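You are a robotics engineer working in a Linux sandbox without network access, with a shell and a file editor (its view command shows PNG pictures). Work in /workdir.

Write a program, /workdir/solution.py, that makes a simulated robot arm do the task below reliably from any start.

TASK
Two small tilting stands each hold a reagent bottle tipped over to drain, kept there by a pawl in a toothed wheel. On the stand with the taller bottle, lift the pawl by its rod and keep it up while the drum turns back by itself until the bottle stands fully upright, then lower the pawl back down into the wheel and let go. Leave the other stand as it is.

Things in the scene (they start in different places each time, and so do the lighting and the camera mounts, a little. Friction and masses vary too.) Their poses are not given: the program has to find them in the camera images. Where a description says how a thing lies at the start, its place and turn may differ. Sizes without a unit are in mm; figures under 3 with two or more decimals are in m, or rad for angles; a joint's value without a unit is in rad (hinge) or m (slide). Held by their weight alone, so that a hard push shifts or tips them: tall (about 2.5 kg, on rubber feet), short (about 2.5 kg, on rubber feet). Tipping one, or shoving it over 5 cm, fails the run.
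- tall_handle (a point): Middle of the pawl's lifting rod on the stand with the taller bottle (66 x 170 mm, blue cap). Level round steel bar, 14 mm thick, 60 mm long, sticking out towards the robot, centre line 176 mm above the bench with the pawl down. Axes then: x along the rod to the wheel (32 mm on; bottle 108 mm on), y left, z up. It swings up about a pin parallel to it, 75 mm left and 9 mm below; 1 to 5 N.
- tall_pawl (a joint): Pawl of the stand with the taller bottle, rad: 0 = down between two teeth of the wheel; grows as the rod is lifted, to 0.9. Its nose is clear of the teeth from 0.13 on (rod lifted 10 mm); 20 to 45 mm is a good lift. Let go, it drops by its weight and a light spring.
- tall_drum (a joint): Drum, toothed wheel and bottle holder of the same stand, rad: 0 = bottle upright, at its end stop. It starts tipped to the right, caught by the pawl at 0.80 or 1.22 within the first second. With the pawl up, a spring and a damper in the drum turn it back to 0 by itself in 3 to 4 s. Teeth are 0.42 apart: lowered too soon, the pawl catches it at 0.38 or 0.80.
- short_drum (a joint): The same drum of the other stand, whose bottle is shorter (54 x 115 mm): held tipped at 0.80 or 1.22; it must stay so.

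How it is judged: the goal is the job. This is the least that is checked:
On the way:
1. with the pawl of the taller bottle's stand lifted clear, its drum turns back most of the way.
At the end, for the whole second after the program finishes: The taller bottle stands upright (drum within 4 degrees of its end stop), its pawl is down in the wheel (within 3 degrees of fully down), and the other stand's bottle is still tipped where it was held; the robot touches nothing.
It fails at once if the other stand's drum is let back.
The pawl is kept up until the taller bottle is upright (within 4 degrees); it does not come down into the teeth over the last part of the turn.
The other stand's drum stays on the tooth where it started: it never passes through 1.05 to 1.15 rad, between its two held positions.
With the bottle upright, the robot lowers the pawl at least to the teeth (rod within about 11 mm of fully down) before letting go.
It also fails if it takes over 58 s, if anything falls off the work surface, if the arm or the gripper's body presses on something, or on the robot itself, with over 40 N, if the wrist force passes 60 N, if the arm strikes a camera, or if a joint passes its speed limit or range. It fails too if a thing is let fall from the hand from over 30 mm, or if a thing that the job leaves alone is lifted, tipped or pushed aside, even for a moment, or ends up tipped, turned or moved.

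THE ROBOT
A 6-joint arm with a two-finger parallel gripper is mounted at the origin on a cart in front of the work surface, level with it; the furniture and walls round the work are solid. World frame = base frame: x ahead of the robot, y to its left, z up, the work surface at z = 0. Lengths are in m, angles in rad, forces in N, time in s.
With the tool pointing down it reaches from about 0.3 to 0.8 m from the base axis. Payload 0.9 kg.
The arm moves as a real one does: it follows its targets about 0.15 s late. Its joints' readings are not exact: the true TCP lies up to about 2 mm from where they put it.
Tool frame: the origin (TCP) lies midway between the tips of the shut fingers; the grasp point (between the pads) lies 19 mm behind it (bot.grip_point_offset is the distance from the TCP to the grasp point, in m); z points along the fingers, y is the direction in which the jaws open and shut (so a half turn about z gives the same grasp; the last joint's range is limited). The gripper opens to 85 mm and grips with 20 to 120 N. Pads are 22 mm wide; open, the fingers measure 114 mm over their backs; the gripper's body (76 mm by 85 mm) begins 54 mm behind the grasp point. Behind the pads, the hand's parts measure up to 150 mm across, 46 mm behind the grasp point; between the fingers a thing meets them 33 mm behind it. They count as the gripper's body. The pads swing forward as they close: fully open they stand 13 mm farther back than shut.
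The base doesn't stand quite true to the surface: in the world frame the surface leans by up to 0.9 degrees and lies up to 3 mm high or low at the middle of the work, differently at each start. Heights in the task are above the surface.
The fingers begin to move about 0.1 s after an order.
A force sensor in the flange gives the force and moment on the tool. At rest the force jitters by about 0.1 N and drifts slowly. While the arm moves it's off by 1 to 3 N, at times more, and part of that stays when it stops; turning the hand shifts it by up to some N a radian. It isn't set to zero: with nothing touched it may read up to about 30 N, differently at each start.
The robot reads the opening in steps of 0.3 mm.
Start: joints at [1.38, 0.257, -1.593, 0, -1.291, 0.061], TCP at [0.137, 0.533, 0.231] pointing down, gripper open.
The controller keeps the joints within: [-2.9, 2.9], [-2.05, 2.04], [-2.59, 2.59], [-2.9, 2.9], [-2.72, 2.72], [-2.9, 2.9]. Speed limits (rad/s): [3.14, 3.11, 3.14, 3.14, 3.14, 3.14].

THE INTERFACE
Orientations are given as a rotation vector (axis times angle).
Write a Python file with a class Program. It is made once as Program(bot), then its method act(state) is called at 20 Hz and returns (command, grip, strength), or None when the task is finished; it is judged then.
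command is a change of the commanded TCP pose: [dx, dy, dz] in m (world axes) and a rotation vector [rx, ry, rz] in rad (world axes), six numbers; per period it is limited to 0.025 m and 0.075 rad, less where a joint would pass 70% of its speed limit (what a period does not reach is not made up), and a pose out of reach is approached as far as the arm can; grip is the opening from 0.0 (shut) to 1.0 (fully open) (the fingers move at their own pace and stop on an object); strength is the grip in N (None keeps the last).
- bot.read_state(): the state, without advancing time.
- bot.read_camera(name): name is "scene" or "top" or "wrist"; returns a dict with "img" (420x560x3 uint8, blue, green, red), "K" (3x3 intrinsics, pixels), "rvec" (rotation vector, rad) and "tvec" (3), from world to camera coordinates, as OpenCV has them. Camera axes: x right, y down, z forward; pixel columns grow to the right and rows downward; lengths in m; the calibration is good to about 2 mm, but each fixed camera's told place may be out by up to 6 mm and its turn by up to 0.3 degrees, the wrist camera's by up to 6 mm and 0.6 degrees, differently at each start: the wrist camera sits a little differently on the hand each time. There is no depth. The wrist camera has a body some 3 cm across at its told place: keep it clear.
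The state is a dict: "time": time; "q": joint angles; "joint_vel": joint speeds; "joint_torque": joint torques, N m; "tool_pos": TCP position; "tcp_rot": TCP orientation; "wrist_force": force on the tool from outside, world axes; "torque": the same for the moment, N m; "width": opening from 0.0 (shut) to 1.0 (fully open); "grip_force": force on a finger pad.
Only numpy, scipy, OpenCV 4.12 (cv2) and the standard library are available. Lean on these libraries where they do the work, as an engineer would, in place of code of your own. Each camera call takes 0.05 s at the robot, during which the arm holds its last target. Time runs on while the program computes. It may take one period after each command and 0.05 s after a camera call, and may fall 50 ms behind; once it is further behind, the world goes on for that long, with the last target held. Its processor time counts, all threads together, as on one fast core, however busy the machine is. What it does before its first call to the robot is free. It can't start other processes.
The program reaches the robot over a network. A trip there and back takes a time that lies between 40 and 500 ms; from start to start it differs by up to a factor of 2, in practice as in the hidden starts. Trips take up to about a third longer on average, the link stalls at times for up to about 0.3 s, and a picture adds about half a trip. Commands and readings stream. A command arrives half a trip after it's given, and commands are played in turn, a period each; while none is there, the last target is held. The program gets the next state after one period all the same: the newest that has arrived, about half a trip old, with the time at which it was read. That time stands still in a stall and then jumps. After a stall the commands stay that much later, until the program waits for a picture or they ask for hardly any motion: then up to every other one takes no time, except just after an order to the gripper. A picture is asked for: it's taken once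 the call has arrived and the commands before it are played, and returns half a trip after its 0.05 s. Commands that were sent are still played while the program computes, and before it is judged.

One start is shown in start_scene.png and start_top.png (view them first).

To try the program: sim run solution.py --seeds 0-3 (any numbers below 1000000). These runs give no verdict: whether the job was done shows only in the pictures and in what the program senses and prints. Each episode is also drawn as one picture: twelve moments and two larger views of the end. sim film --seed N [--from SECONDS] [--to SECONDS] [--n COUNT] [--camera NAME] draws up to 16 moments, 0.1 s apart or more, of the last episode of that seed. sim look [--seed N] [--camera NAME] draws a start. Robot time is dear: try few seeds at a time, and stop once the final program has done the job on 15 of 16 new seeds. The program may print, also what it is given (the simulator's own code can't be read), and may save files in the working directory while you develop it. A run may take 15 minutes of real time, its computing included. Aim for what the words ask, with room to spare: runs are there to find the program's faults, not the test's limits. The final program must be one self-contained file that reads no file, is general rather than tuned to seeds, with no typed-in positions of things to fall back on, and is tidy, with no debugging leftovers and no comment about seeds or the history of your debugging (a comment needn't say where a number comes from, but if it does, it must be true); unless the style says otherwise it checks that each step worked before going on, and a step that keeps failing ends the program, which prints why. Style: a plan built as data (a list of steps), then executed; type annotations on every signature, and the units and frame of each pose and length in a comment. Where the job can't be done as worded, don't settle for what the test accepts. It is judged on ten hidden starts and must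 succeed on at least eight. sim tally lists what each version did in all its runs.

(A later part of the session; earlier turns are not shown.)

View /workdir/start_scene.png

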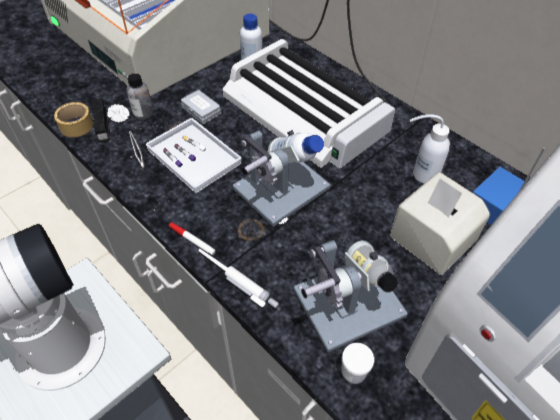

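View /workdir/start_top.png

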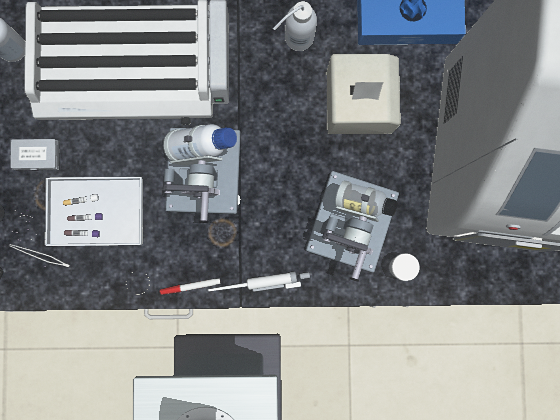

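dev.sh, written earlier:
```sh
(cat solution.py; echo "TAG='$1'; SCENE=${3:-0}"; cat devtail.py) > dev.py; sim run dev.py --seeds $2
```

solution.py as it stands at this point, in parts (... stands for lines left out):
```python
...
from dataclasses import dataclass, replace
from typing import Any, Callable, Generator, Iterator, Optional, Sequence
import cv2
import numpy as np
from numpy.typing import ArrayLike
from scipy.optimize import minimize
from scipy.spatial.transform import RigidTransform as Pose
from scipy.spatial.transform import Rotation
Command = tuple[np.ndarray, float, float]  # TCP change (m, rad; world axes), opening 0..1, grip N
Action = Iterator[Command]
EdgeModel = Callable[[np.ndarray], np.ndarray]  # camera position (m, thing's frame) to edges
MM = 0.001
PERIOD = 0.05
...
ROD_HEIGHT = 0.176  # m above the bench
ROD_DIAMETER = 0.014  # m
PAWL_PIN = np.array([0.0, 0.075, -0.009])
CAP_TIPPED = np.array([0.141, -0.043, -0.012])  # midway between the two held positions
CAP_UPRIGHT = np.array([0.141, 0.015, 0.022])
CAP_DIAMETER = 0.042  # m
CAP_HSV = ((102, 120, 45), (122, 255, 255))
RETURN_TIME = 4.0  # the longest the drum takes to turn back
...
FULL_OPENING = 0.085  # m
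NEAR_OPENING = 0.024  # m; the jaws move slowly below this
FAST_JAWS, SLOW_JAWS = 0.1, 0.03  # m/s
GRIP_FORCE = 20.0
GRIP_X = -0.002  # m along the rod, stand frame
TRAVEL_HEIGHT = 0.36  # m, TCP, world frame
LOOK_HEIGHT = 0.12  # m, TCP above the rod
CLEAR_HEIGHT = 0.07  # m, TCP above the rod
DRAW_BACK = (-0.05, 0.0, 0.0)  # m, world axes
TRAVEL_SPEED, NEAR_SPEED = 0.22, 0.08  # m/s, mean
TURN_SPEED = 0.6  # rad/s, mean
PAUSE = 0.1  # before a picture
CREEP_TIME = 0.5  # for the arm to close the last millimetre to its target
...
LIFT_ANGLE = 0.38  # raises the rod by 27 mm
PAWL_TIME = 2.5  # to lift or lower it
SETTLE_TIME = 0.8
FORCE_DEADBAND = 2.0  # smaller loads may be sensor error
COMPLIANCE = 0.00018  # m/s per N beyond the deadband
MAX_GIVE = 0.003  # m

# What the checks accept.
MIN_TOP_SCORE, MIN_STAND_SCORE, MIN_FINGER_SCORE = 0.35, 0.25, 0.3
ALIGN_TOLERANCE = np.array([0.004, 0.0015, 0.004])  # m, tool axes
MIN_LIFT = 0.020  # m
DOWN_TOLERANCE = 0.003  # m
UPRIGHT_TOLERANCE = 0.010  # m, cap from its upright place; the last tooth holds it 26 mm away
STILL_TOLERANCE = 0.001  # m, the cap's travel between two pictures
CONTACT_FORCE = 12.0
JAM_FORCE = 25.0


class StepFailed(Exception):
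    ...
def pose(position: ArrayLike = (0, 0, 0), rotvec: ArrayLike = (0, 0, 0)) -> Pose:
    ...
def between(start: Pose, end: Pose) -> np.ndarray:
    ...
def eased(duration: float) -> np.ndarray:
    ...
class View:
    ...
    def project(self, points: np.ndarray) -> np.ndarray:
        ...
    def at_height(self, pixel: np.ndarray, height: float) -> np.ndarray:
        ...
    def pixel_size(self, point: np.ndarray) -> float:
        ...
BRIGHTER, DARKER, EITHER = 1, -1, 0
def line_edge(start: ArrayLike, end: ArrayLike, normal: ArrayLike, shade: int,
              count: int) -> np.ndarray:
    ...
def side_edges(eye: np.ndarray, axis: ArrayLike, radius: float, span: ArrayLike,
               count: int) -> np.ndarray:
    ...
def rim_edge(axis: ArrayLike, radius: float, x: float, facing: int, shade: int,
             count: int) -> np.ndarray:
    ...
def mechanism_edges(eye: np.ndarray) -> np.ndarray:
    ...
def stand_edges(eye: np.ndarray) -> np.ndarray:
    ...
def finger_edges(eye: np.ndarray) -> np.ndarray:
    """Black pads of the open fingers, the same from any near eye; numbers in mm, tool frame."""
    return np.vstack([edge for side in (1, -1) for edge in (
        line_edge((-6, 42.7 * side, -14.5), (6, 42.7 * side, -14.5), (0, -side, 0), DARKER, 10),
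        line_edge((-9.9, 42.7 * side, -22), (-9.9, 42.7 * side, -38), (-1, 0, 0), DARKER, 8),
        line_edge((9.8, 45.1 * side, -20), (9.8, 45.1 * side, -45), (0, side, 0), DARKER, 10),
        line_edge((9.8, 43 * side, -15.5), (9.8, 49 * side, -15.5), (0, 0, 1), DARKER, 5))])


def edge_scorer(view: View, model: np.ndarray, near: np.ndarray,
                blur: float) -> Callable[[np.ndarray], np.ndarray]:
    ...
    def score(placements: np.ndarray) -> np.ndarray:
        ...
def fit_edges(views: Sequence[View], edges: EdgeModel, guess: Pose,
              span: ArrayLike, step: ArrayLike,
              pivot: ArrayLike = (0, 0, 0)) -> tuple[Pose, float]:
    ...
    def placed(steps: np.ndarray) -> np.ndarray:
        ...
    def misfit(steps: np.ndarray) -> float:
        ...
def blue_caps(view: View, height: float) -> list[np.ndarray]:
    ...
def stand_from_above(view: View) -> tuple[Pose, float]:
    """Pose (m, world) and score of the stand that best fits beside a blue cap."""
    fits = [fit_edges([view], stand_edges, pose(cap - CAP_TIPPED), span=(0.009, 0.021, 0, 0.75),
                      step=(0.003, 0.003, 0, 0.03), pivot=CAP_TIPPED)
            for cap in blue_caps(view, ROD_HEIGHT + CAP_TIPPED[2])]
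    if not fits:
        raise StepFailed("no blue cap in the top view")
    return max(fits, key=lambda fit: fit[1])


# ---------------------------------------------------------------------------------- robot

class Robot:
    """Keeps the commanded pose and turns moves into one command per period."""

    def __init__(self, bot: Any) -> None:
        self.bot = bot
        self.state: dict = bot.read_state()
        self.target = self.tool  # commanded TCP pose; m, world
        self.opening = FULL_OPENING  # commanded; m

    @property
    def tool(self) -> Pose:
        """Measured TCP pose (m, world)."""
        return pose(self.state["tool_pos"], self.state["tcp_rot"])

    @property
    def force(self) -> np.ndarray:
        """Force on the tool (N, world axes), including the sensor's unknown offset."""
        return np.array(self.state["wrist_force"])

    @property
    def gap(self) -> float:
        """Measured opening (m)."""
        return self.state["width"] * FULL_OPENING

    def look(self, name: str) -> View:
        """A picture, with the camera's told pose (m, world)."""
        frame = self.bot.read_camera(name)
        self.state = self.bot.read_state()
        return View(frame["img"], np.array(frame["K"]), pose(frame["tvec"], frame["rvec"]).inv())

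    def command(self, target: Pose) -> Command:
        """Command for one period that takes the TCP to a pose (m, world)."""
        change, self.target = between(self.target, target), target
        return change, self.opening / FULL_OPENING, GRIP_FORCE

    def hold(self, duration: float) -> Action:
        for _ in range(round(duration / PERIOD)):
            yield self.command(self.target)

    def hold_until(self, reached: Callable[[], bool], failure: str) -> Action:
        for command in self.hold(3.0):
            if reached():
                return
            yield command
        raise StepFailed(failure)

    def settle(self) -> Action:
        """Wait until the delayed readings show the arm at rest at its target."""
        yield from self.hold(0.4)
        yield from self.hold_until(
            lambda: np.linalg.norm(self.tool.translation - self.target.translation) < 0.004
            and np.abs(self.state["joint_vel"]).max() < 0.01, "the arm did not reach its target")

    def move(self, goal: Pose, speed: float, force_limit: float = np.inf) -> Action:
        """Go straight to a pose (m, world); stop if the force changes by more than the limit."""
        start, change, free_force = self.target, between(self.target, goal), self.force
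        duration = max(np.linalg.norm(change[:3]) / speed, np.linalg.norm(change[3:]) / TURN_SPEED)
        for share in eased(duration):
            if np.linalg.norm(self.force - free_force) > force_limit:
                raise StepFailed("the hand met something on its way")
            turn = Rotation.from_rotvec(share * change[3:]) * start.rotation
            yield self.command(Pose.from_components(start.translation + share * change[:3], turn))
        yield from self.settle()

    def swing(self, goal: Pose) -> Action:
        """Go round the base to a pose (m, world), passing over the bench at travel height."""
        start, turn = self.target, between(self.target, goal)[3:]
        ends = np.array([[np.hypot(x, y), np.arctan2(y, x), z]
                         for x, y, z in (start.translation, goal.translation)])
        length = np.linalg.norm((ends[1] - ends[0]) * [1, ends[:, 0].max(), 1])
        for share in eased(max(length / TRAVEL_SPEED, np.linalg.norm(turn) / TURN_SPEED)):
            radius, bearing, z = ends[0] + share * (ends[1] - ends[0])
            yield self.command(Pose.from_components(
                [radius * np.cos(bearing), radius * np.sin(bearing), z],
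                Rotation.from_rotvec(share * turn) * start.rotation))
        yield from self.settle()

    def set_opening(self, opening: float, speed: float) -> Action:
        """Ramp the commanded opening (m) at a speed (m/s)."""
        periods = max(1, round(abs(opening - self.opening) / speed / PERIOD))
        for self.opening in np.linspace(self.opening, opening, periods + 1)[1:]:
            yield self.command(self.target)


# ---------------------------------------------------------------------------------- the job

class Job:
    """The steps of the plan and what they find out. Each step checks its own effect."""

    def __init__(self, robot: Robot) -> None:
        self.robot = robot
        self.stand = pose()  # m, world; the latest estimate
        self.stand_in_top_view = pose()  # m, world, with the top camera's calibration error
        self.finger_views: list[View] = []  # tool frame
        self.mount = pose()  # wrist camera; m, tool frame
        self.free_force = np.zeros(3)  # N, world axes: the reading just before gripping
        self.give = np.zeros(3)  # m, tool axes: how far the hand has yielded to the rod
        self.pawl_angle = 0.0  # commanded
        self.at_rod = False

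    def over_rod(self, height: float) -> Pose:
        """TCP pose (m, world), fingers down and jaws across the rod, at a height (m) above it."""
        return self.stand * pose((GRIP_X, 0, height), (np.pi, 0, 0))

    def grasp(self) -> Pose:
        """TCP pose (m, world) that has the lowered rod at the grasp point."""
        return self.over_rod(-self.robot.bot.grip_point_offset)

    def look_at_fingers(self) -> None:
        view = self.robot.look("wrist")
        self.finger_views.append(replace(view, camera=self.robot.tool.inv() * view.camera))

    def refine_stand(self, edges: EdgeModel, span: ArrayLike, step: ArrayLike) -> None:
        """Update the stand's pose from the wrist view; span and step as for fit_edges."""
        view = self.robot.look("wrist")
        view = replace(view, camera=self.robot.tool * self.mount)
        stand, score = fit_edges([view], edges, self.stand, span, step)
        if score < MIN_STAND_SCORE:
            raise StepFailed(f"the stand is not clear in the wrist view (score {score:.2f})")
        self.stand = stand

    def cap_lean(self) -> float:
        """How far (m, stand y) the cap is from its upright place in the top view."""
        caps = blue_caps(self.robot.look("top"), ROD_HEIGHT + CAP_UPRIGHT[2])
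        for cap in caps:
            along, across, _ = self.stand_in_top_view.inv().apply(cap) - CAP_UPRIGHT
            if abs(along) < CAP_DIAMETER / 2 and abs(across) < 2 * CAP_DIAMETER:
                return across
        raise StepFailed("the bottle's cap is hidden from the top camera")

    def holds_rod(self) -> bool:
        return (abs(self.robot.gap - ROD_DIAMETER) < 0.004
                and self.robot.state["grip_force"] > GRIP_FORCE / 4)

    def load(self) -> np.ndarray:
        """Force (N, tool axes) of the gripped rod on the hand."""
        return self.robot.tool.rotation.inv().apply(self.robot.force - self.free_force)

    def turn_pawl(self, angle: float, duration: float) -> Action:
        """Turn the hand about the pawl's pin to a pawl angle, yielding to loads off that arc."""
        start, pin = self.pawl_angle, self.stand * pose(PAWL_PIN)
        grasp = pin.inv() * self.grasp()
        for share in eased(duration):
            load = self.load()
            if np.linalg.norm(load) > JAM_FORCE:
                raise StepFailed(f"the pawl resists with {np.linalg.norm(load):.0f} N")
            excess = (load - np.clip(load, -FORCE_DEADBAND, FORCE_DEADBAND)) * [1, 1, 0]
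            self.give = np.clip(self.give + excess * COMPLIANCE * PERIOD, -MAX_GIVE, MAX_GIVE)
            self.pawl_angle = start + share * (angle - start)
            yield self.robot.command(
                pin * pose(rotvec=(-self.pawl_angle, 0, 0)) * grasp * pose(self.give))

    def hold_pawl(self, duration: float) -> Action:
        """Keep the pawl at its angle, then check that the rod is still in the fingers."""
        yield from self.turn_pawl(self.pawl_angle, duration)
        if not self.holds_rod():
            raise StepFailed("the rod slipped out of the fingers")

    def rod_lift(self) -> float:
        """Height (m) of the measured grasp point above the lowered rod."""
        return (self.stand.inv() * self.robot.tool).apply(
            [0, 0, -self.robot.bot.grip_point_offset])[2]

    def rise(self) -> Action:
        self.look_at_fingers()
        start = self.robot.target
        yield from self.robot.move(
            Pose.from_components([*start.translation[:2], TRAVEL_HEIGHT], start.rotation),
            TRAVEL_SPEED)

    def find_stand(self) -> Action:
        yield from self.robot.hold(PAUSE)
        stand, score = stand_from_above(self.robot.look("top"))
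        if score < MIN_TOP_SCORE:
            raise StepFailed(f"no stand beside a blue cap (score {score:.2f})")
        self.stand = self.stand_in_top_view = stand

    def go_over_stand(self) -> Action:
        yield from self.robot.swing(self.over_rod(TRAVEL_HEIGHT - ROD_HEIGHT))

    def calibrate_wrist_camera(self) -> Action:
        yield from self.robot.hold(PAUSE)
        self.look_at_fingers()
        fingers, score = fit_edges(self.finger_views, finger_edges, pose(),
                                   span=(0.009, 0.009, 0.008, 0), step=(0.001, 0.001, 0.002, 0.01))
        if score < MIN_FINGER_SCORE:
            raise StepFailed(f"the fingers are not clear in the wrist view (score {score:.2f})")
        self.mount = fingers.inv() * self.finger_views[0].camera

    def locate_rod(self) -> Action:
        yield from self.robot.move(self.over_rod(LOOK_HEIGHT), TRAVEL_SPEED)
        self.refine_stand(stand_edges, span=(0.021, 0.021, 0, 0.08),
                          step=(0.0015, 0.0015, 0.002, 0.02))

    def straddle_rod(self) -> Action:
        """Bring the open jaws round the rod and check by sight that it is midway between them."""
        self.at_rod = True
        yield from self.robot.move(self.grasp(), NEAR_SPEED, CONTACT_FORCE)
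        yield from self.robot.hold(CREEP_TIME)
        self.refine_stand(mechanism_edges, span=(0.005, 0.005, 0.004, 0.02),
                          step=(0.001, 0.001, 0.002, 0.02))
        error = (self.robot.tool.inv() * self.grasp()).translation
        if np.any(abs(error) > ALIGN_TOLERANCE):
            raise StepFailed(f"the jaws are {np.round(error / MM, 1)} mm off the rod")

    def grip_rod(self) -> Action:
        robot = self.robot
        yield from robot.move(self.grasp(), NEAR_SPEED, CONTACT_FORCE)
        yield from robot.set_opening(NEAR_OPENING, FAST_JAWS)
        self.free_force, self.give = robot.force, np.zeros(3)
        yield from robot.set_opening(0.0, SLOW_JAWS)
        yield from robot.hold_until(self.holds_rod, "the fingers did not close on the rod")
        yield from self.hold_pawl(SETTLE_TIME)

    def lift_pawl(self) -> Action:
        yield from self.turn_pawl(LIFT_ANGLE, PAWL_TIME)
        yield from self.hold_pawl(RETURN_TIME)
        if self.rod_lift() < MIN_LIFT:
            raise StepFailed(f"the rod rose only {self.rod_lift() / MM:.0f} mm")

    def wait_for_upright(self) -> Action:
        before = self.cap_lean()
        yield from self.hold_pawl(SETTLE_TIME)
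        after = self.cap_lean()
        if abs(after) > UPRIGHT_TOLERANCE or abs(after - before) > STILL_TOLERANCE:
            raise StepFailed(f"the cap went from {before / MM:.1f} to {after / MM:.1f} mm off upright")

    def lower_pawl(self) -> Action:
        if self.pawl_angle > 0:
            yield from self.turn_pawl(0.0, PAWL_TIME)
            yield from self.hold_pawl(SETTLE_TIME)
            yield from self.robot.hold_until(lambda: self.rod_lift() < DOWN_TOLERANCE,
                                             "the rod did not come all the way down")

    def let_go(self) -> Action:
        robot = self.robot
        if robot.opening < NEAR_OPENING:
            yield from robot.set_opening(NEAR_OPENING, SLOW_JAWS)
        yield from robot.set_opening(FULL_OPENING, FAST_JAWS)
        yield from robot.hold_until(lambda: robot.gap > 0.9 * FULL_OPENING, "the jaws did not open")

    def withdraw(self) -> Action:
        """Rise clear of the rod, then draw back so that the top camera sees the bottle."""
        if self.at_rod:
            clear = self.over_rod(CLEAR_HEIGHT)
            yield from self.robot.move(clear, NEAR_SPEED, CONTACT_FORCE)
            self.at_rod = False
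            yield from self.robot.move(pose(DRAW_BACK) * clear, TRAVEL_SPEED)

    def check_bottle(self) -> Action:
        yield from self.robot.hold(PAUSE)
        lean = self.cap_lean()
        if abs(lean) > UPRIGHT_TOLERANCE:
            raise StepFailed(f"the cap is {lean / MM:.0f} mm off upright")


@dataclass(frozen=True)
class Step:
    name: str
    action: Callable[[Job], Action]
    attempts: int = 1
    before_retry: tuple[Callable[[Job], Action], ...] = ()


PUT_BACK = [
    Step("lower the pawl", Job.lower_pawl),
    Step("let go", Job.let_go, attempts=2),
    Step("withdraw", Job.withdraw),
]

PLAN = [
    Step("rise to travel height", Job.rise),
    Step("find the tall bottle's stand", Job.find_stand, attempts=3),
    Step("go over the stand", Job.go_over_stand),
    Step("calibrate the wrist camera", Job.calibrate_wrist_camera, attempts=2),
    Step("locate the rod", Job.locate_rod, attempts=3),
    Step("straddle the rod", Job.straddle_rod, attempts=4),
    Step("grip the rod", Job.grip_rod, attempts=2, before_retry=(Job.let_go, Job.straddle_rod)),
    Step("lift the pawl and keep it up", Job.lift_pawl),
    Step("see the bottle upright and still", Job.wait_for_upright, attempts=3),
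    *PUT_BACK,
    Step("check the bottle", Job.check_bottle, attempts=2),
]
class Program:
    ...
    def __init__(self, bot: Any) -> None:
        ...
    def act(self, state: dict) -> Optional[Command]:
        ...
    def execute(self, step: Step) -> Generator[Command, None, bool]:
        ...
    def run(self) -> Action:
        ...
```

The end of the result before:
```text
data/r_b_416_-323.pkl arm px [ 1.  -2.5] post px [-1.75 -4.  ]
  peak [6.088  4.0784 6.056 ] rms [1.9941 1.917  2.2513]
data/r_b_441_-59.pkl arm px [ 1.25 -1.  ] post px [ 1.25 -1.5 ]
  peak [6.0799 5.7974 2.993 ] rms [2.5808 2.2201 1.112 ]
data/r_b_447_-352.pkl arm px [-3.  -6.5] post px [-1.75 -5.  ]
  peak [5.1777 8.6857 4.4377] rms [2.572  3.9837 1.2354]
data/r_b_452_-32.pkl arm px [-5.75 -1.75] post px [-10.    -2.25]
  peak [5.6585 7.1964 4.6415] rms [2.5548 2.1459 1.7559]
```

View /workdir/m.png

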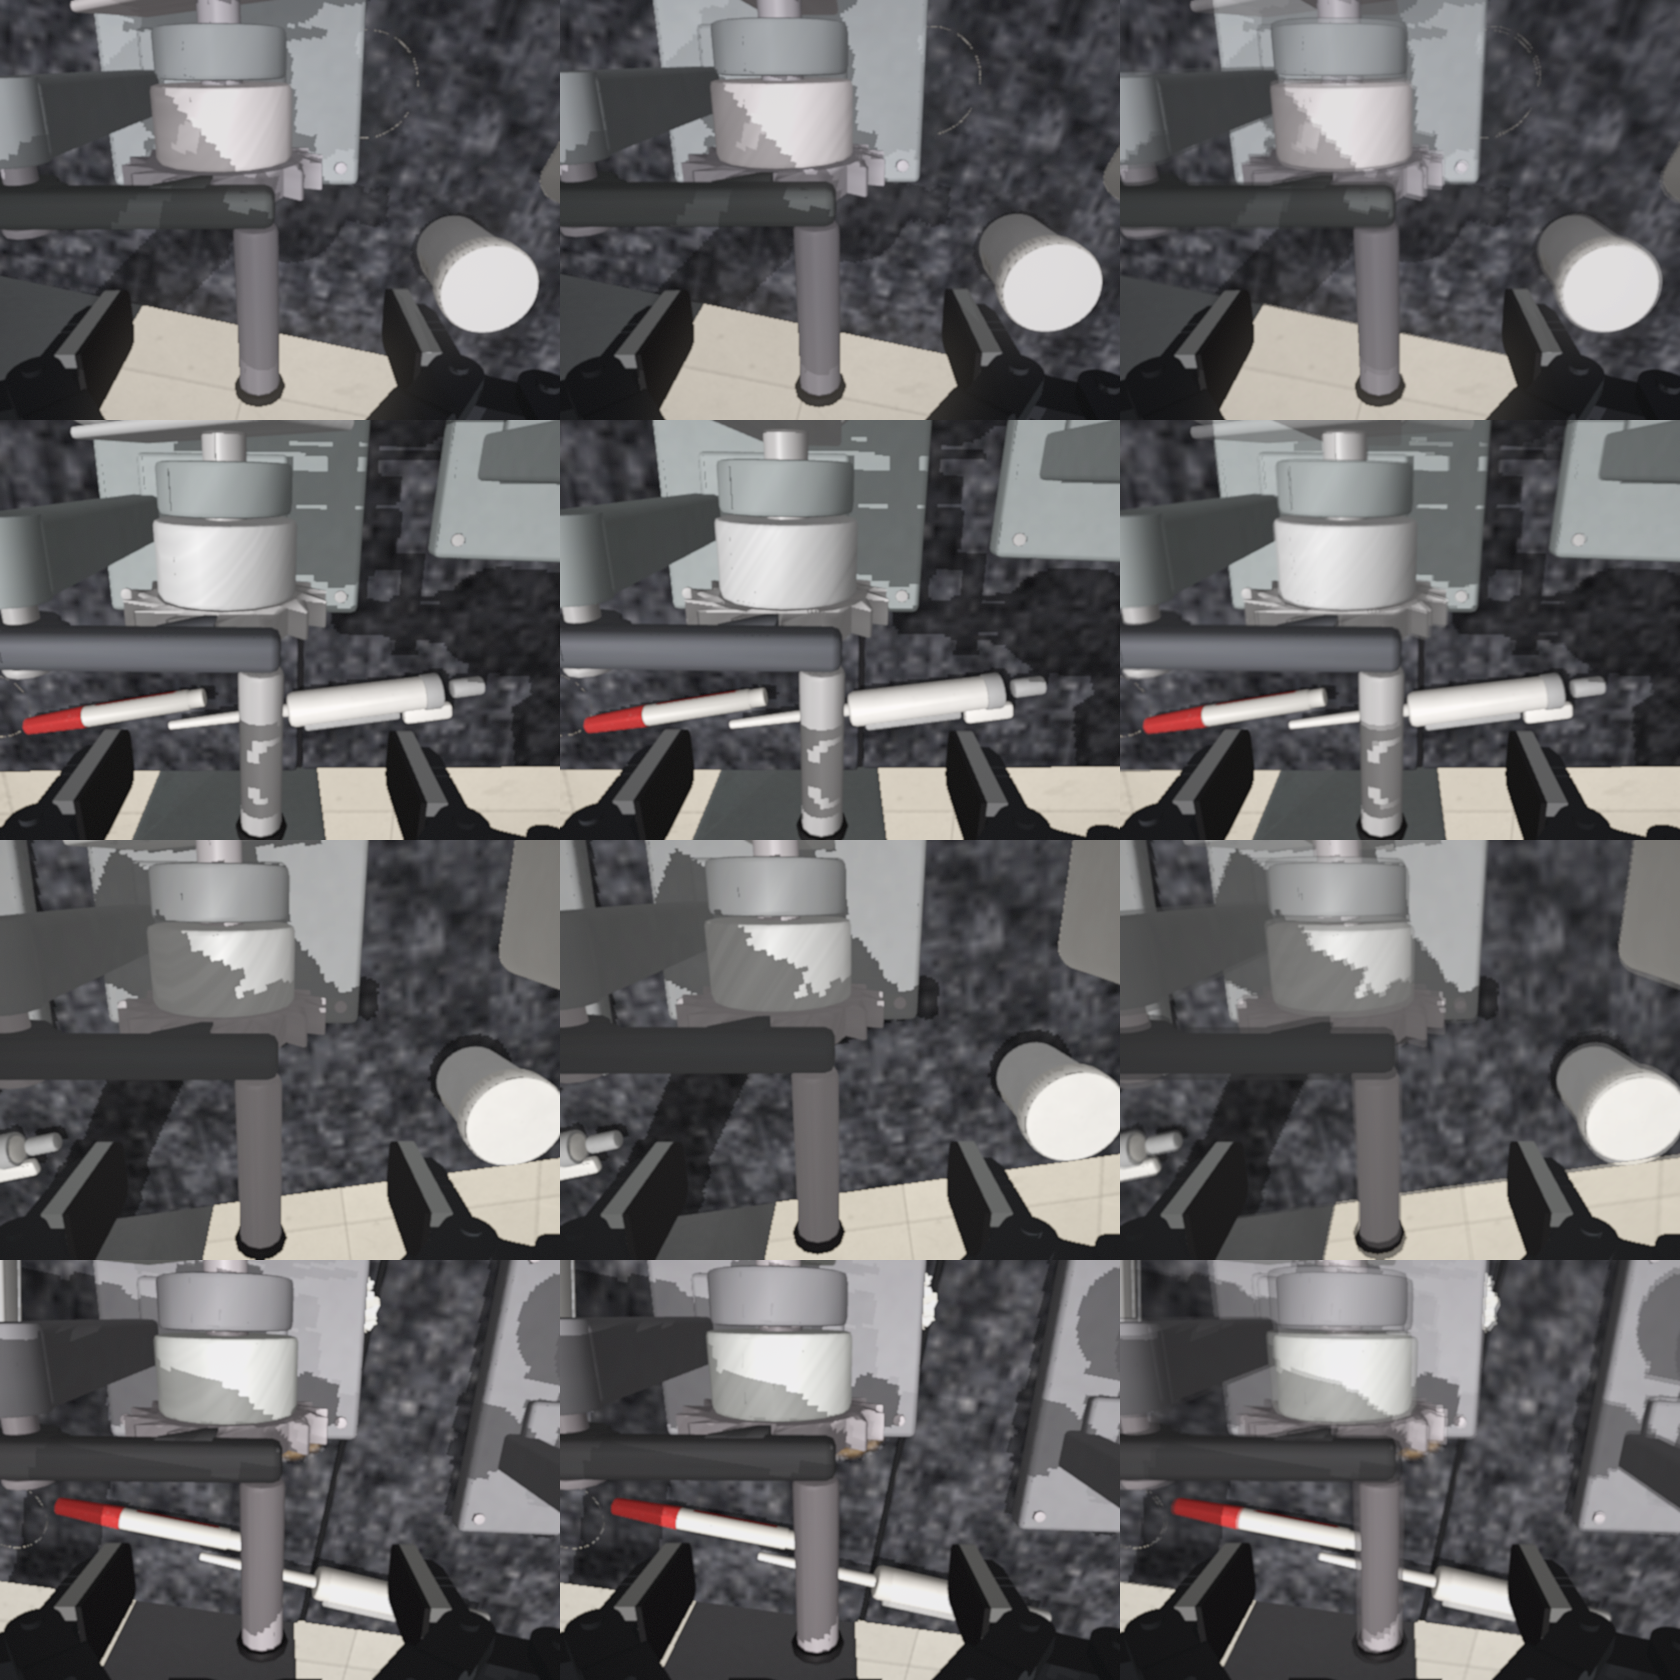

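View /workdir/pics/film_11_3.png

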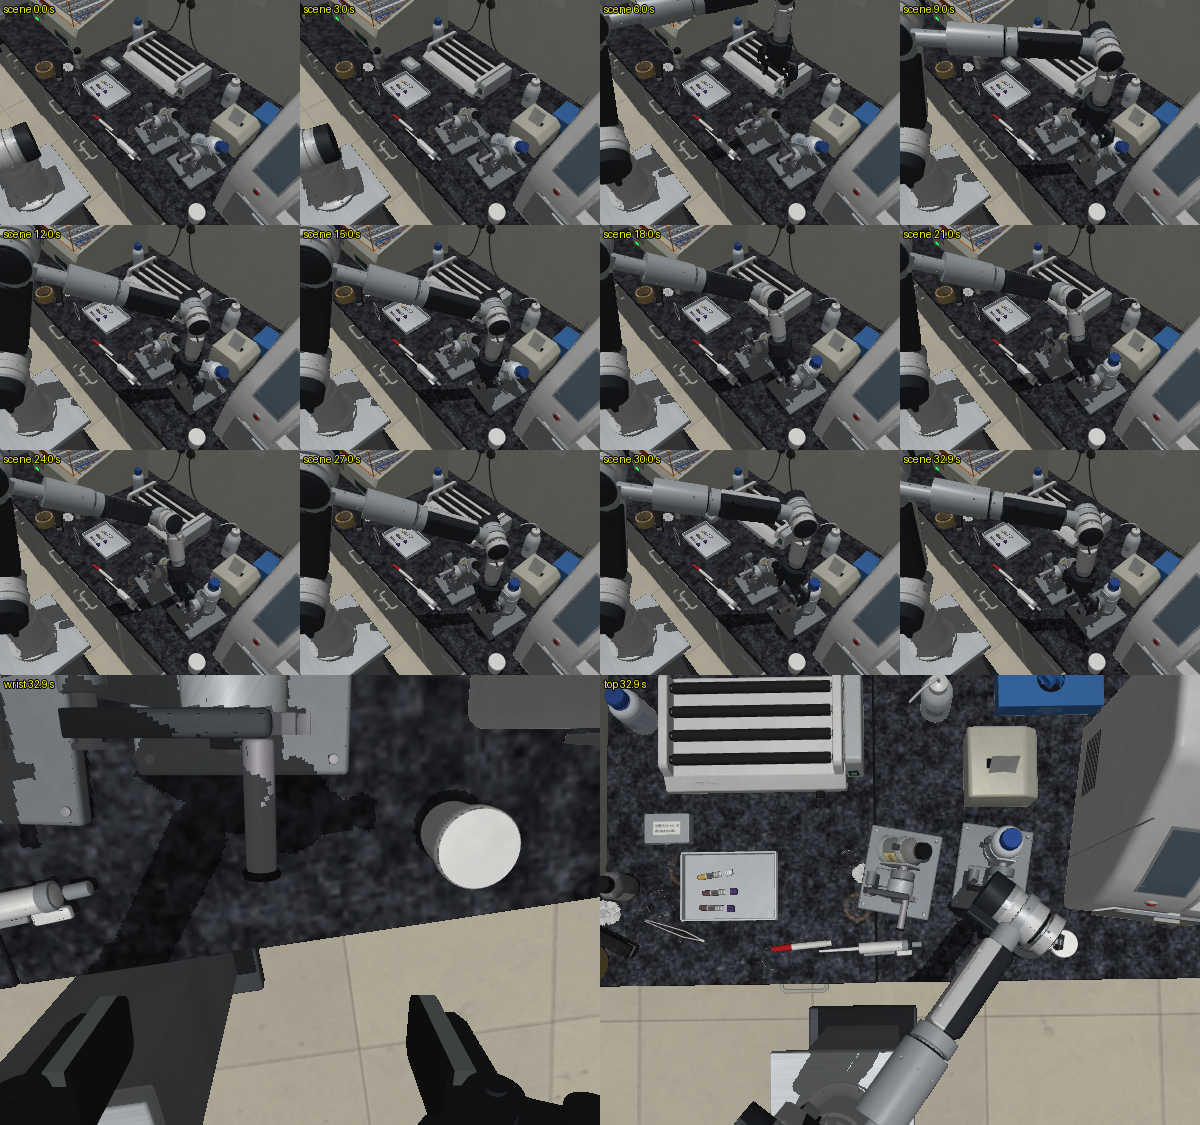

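```bash
cd /workdir; python3 - <<'E'
s=open('solution.py').read()
def rep(a,b):
    global s
    assert s.count(a)==1,a
    s=s.replace(a,b)
rep('''        """Bring the open jaws round the rod and check by sight that it is midway between them."""
        self.at_rod = True
        yield from self.robot.move(self.grasp(), NEAR_SPEED, CONTACT_FORCE)
        yield from self.robot.hold(CREEP_TIME)
''','''        self.at_rod = True
        yield from self.robot.move(self.grasp(), NEAR_SPEED, CONTACT_FORCE)

    def check_centring(self) -> Action:
        """Measure the rod again from close by, and check that it is midway between the jaws."""
        yield from self.robot.hold(CREEP_TIME)
''')
rep('''    Step("straddle the rod", Job.straddle_rod, attempts=4),
    Step("grip the rod", Job.grip_rod, attempts=2, before_retry=(Job.let_go, Job.straddle_rod)),
''','''    Step("straddle the rod", Job.straddle_rod, attempts=2, before_retry=(Job.locate_rod,)),
    Step("centre the jaws", Job.check_centring, attempts=4, before_retry=(Job.straddle_rod,)),
    Step("grip the rod", Job.grip_rod, attempts=2, before_retry=(Job.let_go, Job.check_centring)),
''')
rep('''        yield from robot.move(self.grasp(), NEAR_SPEED, CONTACT_FORCE)
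        yield from robot.set_opening(NEAR''','''        yield from self.straddle_rod()
        yield from robot.set_opening(NEAR''')
rep("self.stand_in_top_view = pose()  # m, world, with the top camera's calibration error","self.rod_from_top = np.zeros(3)  # m, world, with the top camera's calibration error")
rep("self.stand = self.stand_in_top_view = stand","self.stand, self.rod_from_top = stand, stand.translation")
rep('''        caps = blue_caps(self.robot.look("top"), ROD_HEIGHT + CAP_UPRIGHT[2])
        for cap in caps:
            along, across, _ = self.stand_in_top_view.inv().apply(cap) - CAP_UPRIGHT
''','''        for cap in blue_caps(self.robot.look("top"), ROD_HEIGHT + CAP_UPRIGHT[2]):
            along, across, _ = self.stand.rotation.inv().apply(cap - self.rod_from_top) - CAP_UPRIGHT
''')
rep('''        for self.opening in np.linspace(self.opening, opening, periods + 1)[1:]:
''','''        for gap in np.linspace(self.opening, opening, periods + 1)[1:]:
            self.opening = gap
''')
rep("DOWN_TOLERANCE = 0.003","DOWN_TOLERANCE = 0.004")
rep('"""Black pads of the open fingers, the same from any near eye; numbers in mm, tool frame."""','"""Black pads of the open fingers; numbers in mm, tool frame. Flat, so eye (m) is not needed."""')
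rep("self.at_rod = False\n\n    def over_rod","self.at_rod = False  # whether the fingers are down beside the rod\n\n    def over_rod")
rep('''        """Go straight to a pose (m, world); stop if the force changes by more than the limit."""''','''        """Go straight to a pose (m, world) at a mean speed (m/s), within a force change (N)."""''')
rep('"""Go round the base to a pose (m, world), passing over the bench at travel height."""','"""Go to a pose (m, world) on an arc round the base."""')
rep("class Step:\n","class Step:\n    \"\"\"One entry of the plan; before_retry runs ahead of every attempt but the first.\"\"\"\n\n")
rep("PUT_BACK = [","# Ends the plan, and also leaves the stand safe after a failure.\nPUT_BACK = [")
open('solution.py','w').write(s)
E
python3 -m pyflakes solution.py 2>&1 | head; sim run solution.py --seeds 100-107
```

```text
seed 100: ran (31.96 s, 0.51 s of it while the program computed)
  peaks (forces smoothed over 0.04 s; joint_speed as a share of its limit): {'wrist_N': 5.96, 'joint_speed': 0.21}
  printed:
    Done: the tall bottle is upright and its pawl is down.
seed 101: ran (31.37 s, 0.51 s of it while the program computed)
  peaks (forces smoothed over 0.04 s; joint_speed as a share of its limit): {'wrist_N': 5.96, 'joint_speed': 0.21}
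  printed:
    Done: the tall bottle is upright and its pawl is down.
seed 102: ran (30.22 s, 0.8 s of it while the program computed)
  peaks (forces smoothed over 0.04 s; joint_speed as a share of its limit): {'wrist_N': 6.72, 'joint_speed': 0.21}
  printed:
    Done: the tall bottle is upright and its pawl is down.
seed 103: ran (31.36 s, 0.58 s of it while the program computed)
  peaks (forces smoothed over 0.04 s; joint_speed as a share of its limit): {'wrist_N': 7.43, 'joint_speed': 0.21}
  printed:
    Done: the tall bottle is upright and its pawl is down.
seed 104: ran (31.11 s, 1.15 s of it while the program computed)
  peaks (forces smoothed over 0.04 s; joint_speed as a share of its limit): {'wrist_N': 7.8, 'joint_speed': 0.21}
  printed:
    Done: the tall bottle is upright and its pawl is down.
seed 105: ran (30.65 s, 0.97 s of it while the program computed)
  peaks (forces smoothed over 0.04 s; joint_speed as a share of its limit): {'wrist_N': 10.09, 'joint_speed': 0.21}
  printed:
    Done: the tall bottle is upright and its pawl is down.
seed 106: ran (32.36 s, 0.64 s of it while the program computed)
  peaks (forces smoothed over 0.04 s; joint_speed as a share of its limit): {'wrist_N': 6.5, 'joint_speed': 0.21}
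  printed:
    Done: the tall bottle is upright and its pawl is down.
seed 107: ran (31.69 s, 0.56 s of it while the program computed)
  peaks (forces smoothed over 0.04 s; joint_speed as a share of its limit): {'wrist_N': 6.67, 'joint_speed': 0.21}
  printed:
    Done: the tall bottle is upright and its pawl is down.
seed 100 drawn, picture: /workdir/pics/film_19_100.png
seed 101 drawn, picture: /workdir/pics/film_19_101.png
seed 102 drawn, picture: /workdir/pics/film_19_102.png
seed 103 drawn, picture: /workdir/pics/film_19_103.png
seed 104 drawn, picture: /workdir/pics/film_19_104.png
seed 105 drawn, picture: /workdir/pics/film_19_105.png
seed 106 drawn, picture: /workdir/pics/film_19_106.png
seed 107 drawn, picture: /workdir/pics/film_19_107.png
8 run
```

```bash
cd /workdir; sim run solution.py --seeds 108-115 | grep -v "printed:\|drawn"; python3 -c "
import cv2,numpy as np,glob
T=[]
for s in range(100,116):
    m=cv2.imread(sorted(glob.glob(f'pics/film_*_{s}.png'))[-1])
    first=cv2.resize(m[60:190,100:260],(320,260),interpolation=cv2.INTER_CUBIC); last=cv2.resize(m[510:640,1000:1160],(320,260),interpolation=cv2.INTER_CUBIC)
    t=np.hstack([first,m[740:1000,760:1080],cv2.resize(m[675:1000,0:400],(320,260))]); cv2.putText(t,str(s),(5,20),0,.7,(0,255,255),2); T.append(t)
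for k in (0,1): cv2.imwrite(f'm{k}.png',np.vstack([np.hstack(T[i:i+2]) for i in range(8*k,8*k+8,2)]))"; sim tally
```

View /workdir/m0.png

View /workdir/m1.png

```text
seed 108: ran (32.68 s, 0.86 s of it while the program computed)
  peaks (forces smoothed over 0.04 s; joint_speed as a share of its limit): {'wrist_N': 9.16, 'joint_speed': 0.21}
    Done: the tall bottle is upright and its pawl is down.
seed 109: ran (32.38 s, 0.7 s of it while the program computed)
  peaks (forces smoothed over 0.04 s; joint_speed as a share of its limit): {'wrist_N': 7.4, 'joint_speed': 0.21}
    Done: the tall bottle is upright and its pawl is down.
seed 110: ran (31.87 s, 0.66 s of it while the program computed)
  peaks (forces smoothed over 0.04 s; joint_speed as a share of its limit): {'wrist_N': 9.06, 'joint_speed': 0.21}
    Done: the tall bottle is upright and its pawl is down.
seed 111: ran (30.22 s, 0.56 s of it while the program computed)
  peaks (forces smoothed over 0.04 s; joint_speed as a share of its limit): {'wrist_N': 8.36, 'joint_speed': 0.21}
    Done: the tall bottle is upright and its pawl is down.
seed 112: ran (32.32 s, 2.69 s of it while the program computed)
  peaks (forces smoothed over 0.04 s; joint_speed as a share of its limit): {'wrist_N': 9.63, 'joint_speed': 0.21}
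    Done: the tall bottle is upright and its pawl is down.
seed 113: ran (31.11 s, 1.12 s of it while the program computed)
  peaks (forces smoothed over 0.04 s; joint_speed as a share of its limit): {'wrist_N': 7.41, 'joint_speed': 0.2}
    Done: the tall bottle is upright and its pawl is down.
seed 114: ran (32.53 s, 0.63 s of it while the program computed)
  peaks (forces smoothed over 0.04 s; joint_speed as a share of its limit): {'wrist_N': 7.14, 'joint_speed': 0.21}
    Done: the tall bottle is upright and its pawl is down.
seed 115: ran (32.07 s, 0.86 s of it while the program computed)
  peaks (forces smoothed over 0.04 s; joint_speed as a share of its limit): {'wrist_N': 5.82, 'joint_speed': 0.2}
    Done: the tall bottle is upright and its pawl is down.
8 run
version 1, probe0.py: 2 runs, on seeds 0-1; peak wrist force 0 N, highest fall 0 mm, largest shift of a thing to be left alone 0 mm
version 2, probe1.py: 3 runs, on seeds 1-3; peak wrist force 1 N, highest fall 0 mm, largest shift of a thing to be left alone 0 mm
version 3, dev.py: 2 runs, on seeds 0-1; peak wrist force 10 N, highest fall 0 mm, largest shift of a thing to be left alone 0 mm
version 4, dev.py: 4 runs, on seeds 2-5; peak wrist force 10 N, highest fall 0 mm, largest shift of a thing to be left alone 0 mm
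version 5, solution.py as it stands: 16 runs, on seeds 100-115; peak wrist force 10 N, highest fall 0 mm, largest shift of a thing to be left alone 0 mm
```

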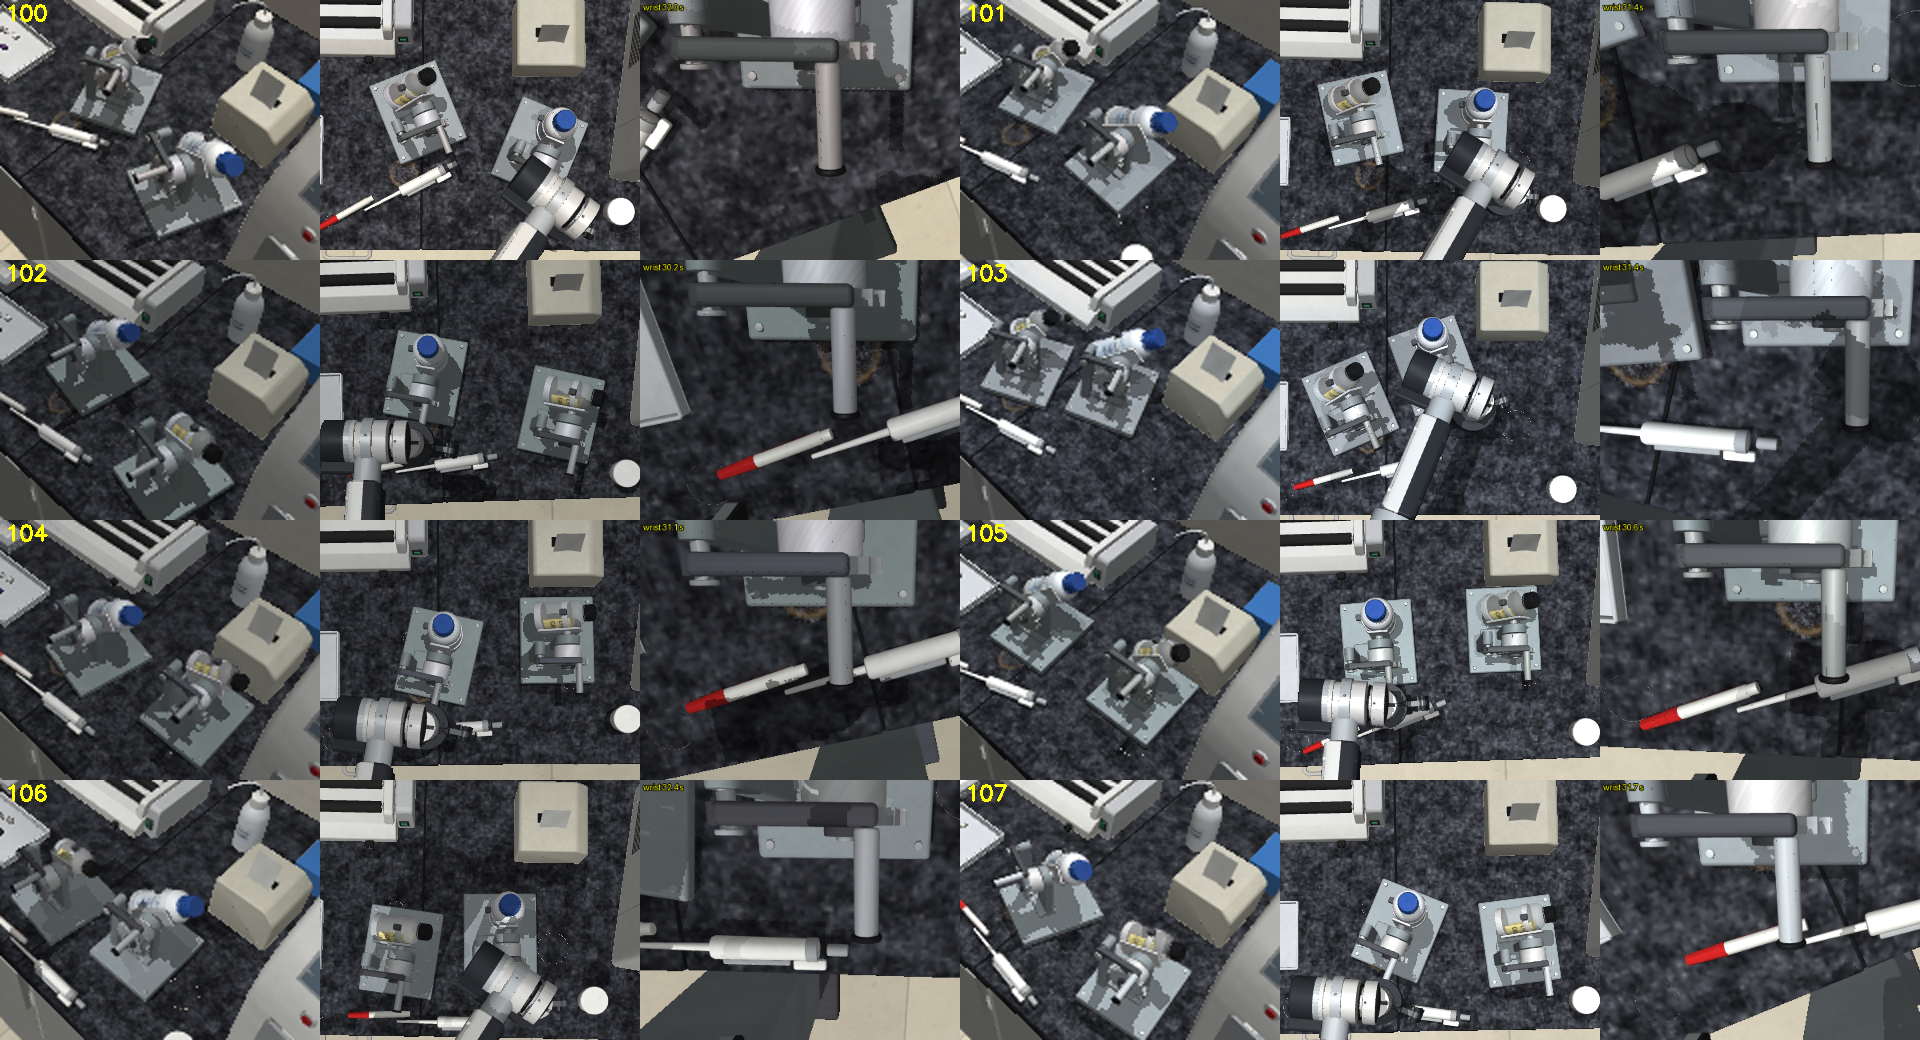

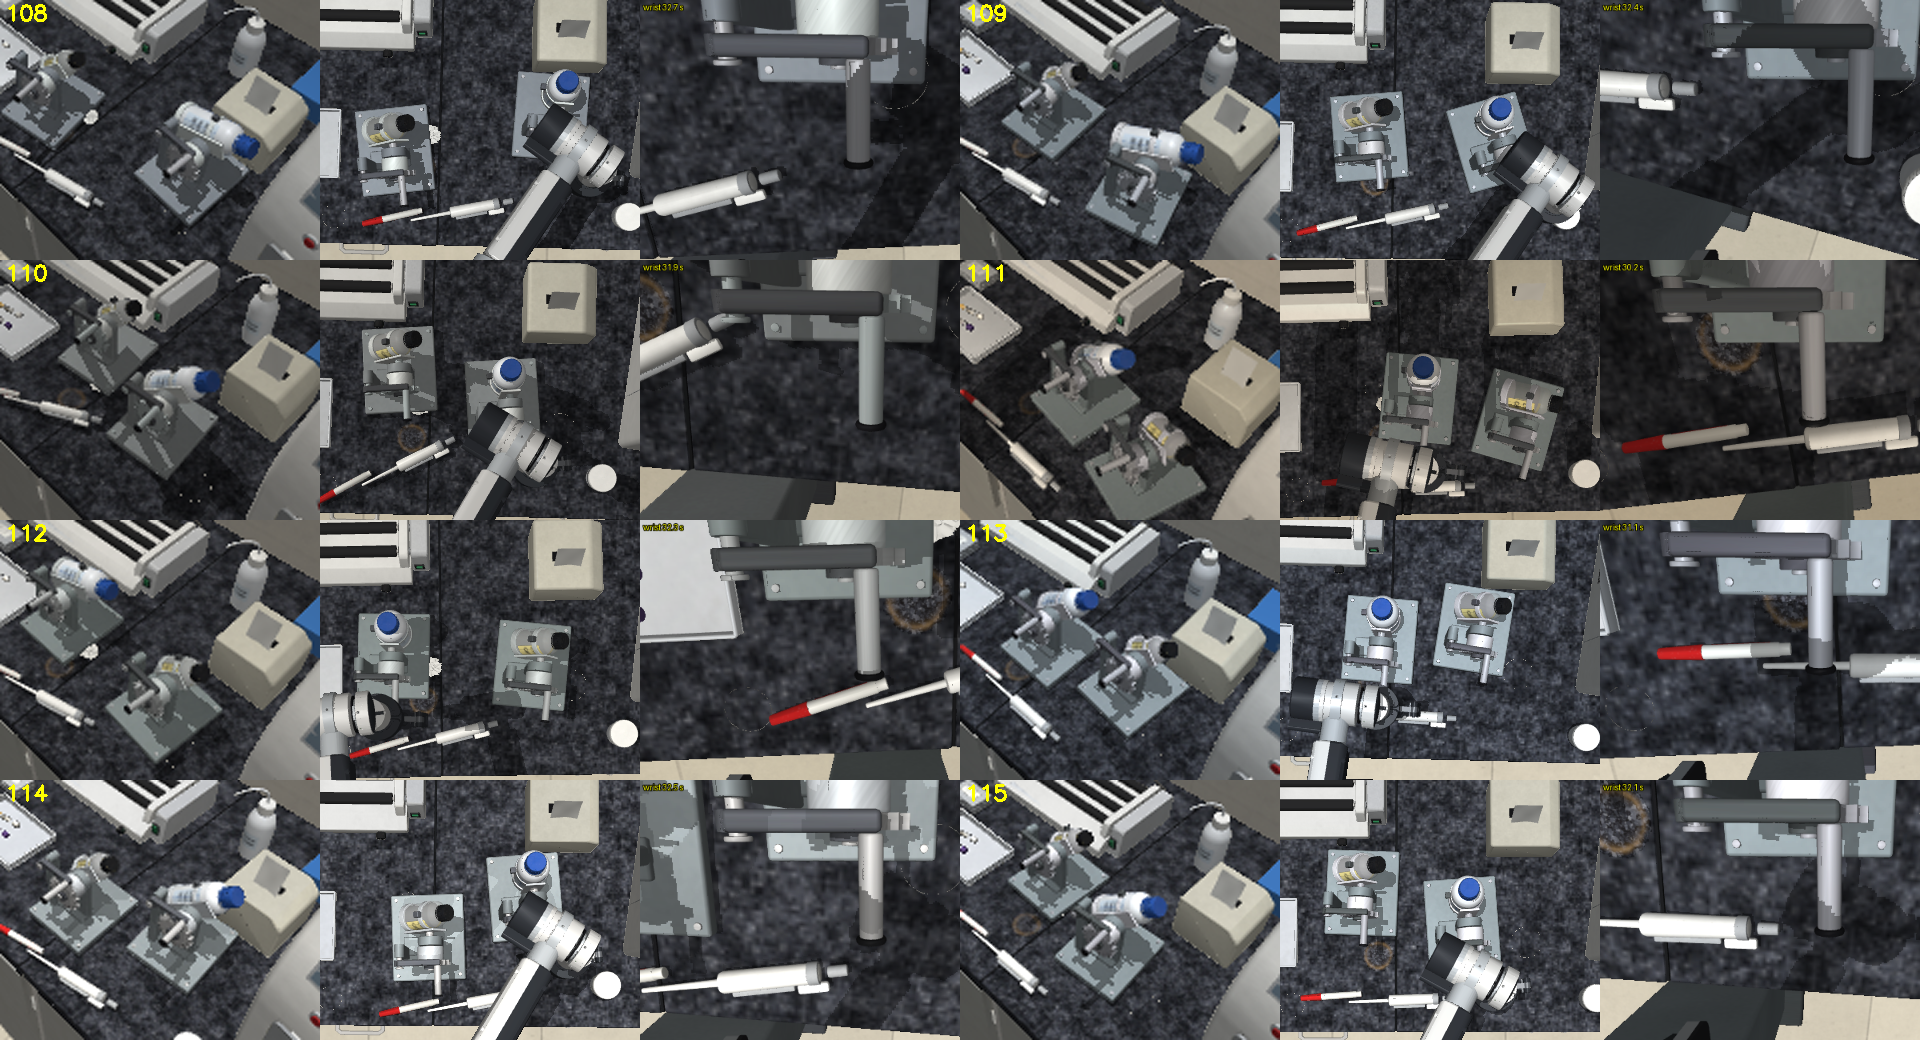

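```bash
cd /workdir; mkdir -p dev && mv probe*.py calib*.py dev.py dev.sh devtail.py off1.py plot.py show.py tools.py verify.py m*.png data dev/; python3 - <<'E'
import ast,re
s=open('solution.py').read(); t=ast.parse(s)
for f in ast.walk(t):
    if isinstance(f,ast.FunctionDef) and (f.returns is None or any(a.annotation is None and a.arg!='self' for a in f.args.args)): print('unannotated',f.name)
print([n for n in set(re.findall(r'\b[A-Z_]{4,}\b',s)) if len(re.findall(r'\b'+n+r'\b',s))==1], len(s.splitlines()))
E
sed -n 1,82p solution.py; grep -n -i "seed\|debug\|open(" solution.py
```

```text
['BORDER_REPLICATE', 'CC_STAT_AREA', 'INTER_LINEAR'] 586
"""Lift the pawl of the tall bottle's stand until the bottle is upright, then lower it again.

The blue cap marks the stand in the top view. An edge model of the stand is fitted there and then
in the wrist view, whose mount is calibrated on the fingers. The hand grips the rod from above and
turns with the pawl about its pin.

Lengths are in m, angles in rad, forces in N and times in s, unless a comment says otherwise.
Frames:
  world   the robot's base: x ahead, y left, z up.
  stand   origin in the middle of the rod with the pawl down: x to the wheel, y left, z up.
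  tool    origin at the TCP: z along the fingers, y across the jaws, x to the wrist camera's side.
  camera  x right, y down, z forward.
A pose of A "in B" maps A coordinates to B coordinates.
"""
from dataclasses import dataclass, replace
from typing import Any, Callable, Generator, Iterator, Optional, Sequence

import cv2
import numpy as np
from numpy.typing import ArrayLike
from scipy.optimize import minimize
from scipy.spatial.transform import RigidTransform as Pose
from scipy.spatial.transform import Rotation

Command = tuple[np.ndarray, float, float]  # TCP change (m, rad; world axes), opening 0..1, grip N
Action = Iterator[Command]
EdgeModel = Callable[[np.ndarray], np.ndarray]  # camera position (m, thing's frame) to edges

MM = 0.001
PERIOD = 0.05

# The stand; points in m, stand frame.
ROD_HEIGHT = 0.176  # m above the bench
ROD_DIAMETER = 0.014  # m
PAWL_PIN = np.array([0.0, 0.075, -0.009])
CAP_TIPPED = np.array([0.141, -0.043, -0.012])  # midway between the two held positions
CAP_UPRIGHT = np.array([0.141, 0.015, 0.022])
CAP_DIAMETER = 0.042  # m
CAP_HSV = ((102, 120, 45), (122, 255, 255))
RETURN_TIME = 4.0  # the longest the drum takes to turn back

# The hand and how it moves.
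FULL_OPENING = 0.085  # m
NEAR_OPENING = 0.024  # m; the jaws move slowly below this
FAST_JAWS, SLOW_JAWS = 0.1, 0.03  # m/s
GRIP_FORCE = 20.0
GRIP_X = -0.002  # m along the rod, stand frame
TRAVEL_HEIGHT = 0.36  # m, TCP, world frame
LOOK_HEIGHT = 0.12  # m, TCP above the rod
CLEAR_HEIGHT = 0.07  # m, TCP above the rod
DRAW_BACK = (-0.05, 0.0, 0.0)  # m, world axes
TRAVEL_SPEED, NEAR_SPEED = 0.22, 0.08  # m/s, mean
TURN_SPEED = 0.6  # rad/s, mean
PAUSE = 0.1  # before a picture
CREEP_TIME = 0.5  # for the arm to close the last millimetre to its target

# Working the pawl.
LIFT_ANGLE = 0.38  # raises the rod by 27 mm
PAWL_TIME = 2.5  # to lift or lower it
SETTLE_TIME = 0.8
FORCE_DEADBAND = 2.0  # smaller loads may be sensor error
COMPLIANCE = 0.00018  # m/s per N beyond the deadband
MAX_GIVE = 0.003  # m

# What the checks accept.
MIN_TOP_SCORE, MIN_STAND_SCORE, MIN_FINGER_SCORE = 0.35, 0.25, 0.3
ALIGN_TOLERANCE = np.array([0.004, 0.0015, 0.004])  # m, tool axes
MIN_LIFT = 0.020  # m
DOWN_TOLERANCE = 0.004  # m
UPRIGHT_TOLERANCE = 0.010  # m, cap from its upright place; the last tooth holds it 26 mm away
STILL_TOLERANCE = 0.001  # m, the cap's travel between two pictures
CONTACT_FORCE = 12.0
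JAM_FORCE = 25.0


class StepFailed(Exception):
    """A step did not have its effect; the message says why."""


def pose(position: ArrayLike = (0, 0, 0), rotvec: ArrayLike = (0, 0, 0)) -> Pose:
    """Pose from a position (m) and a rotation vector (rad), both in the parent frame."""
    return Pose.from_components(np.ravel(position), Rotation.from_rotvec(np.ravel(rotvec)))
```

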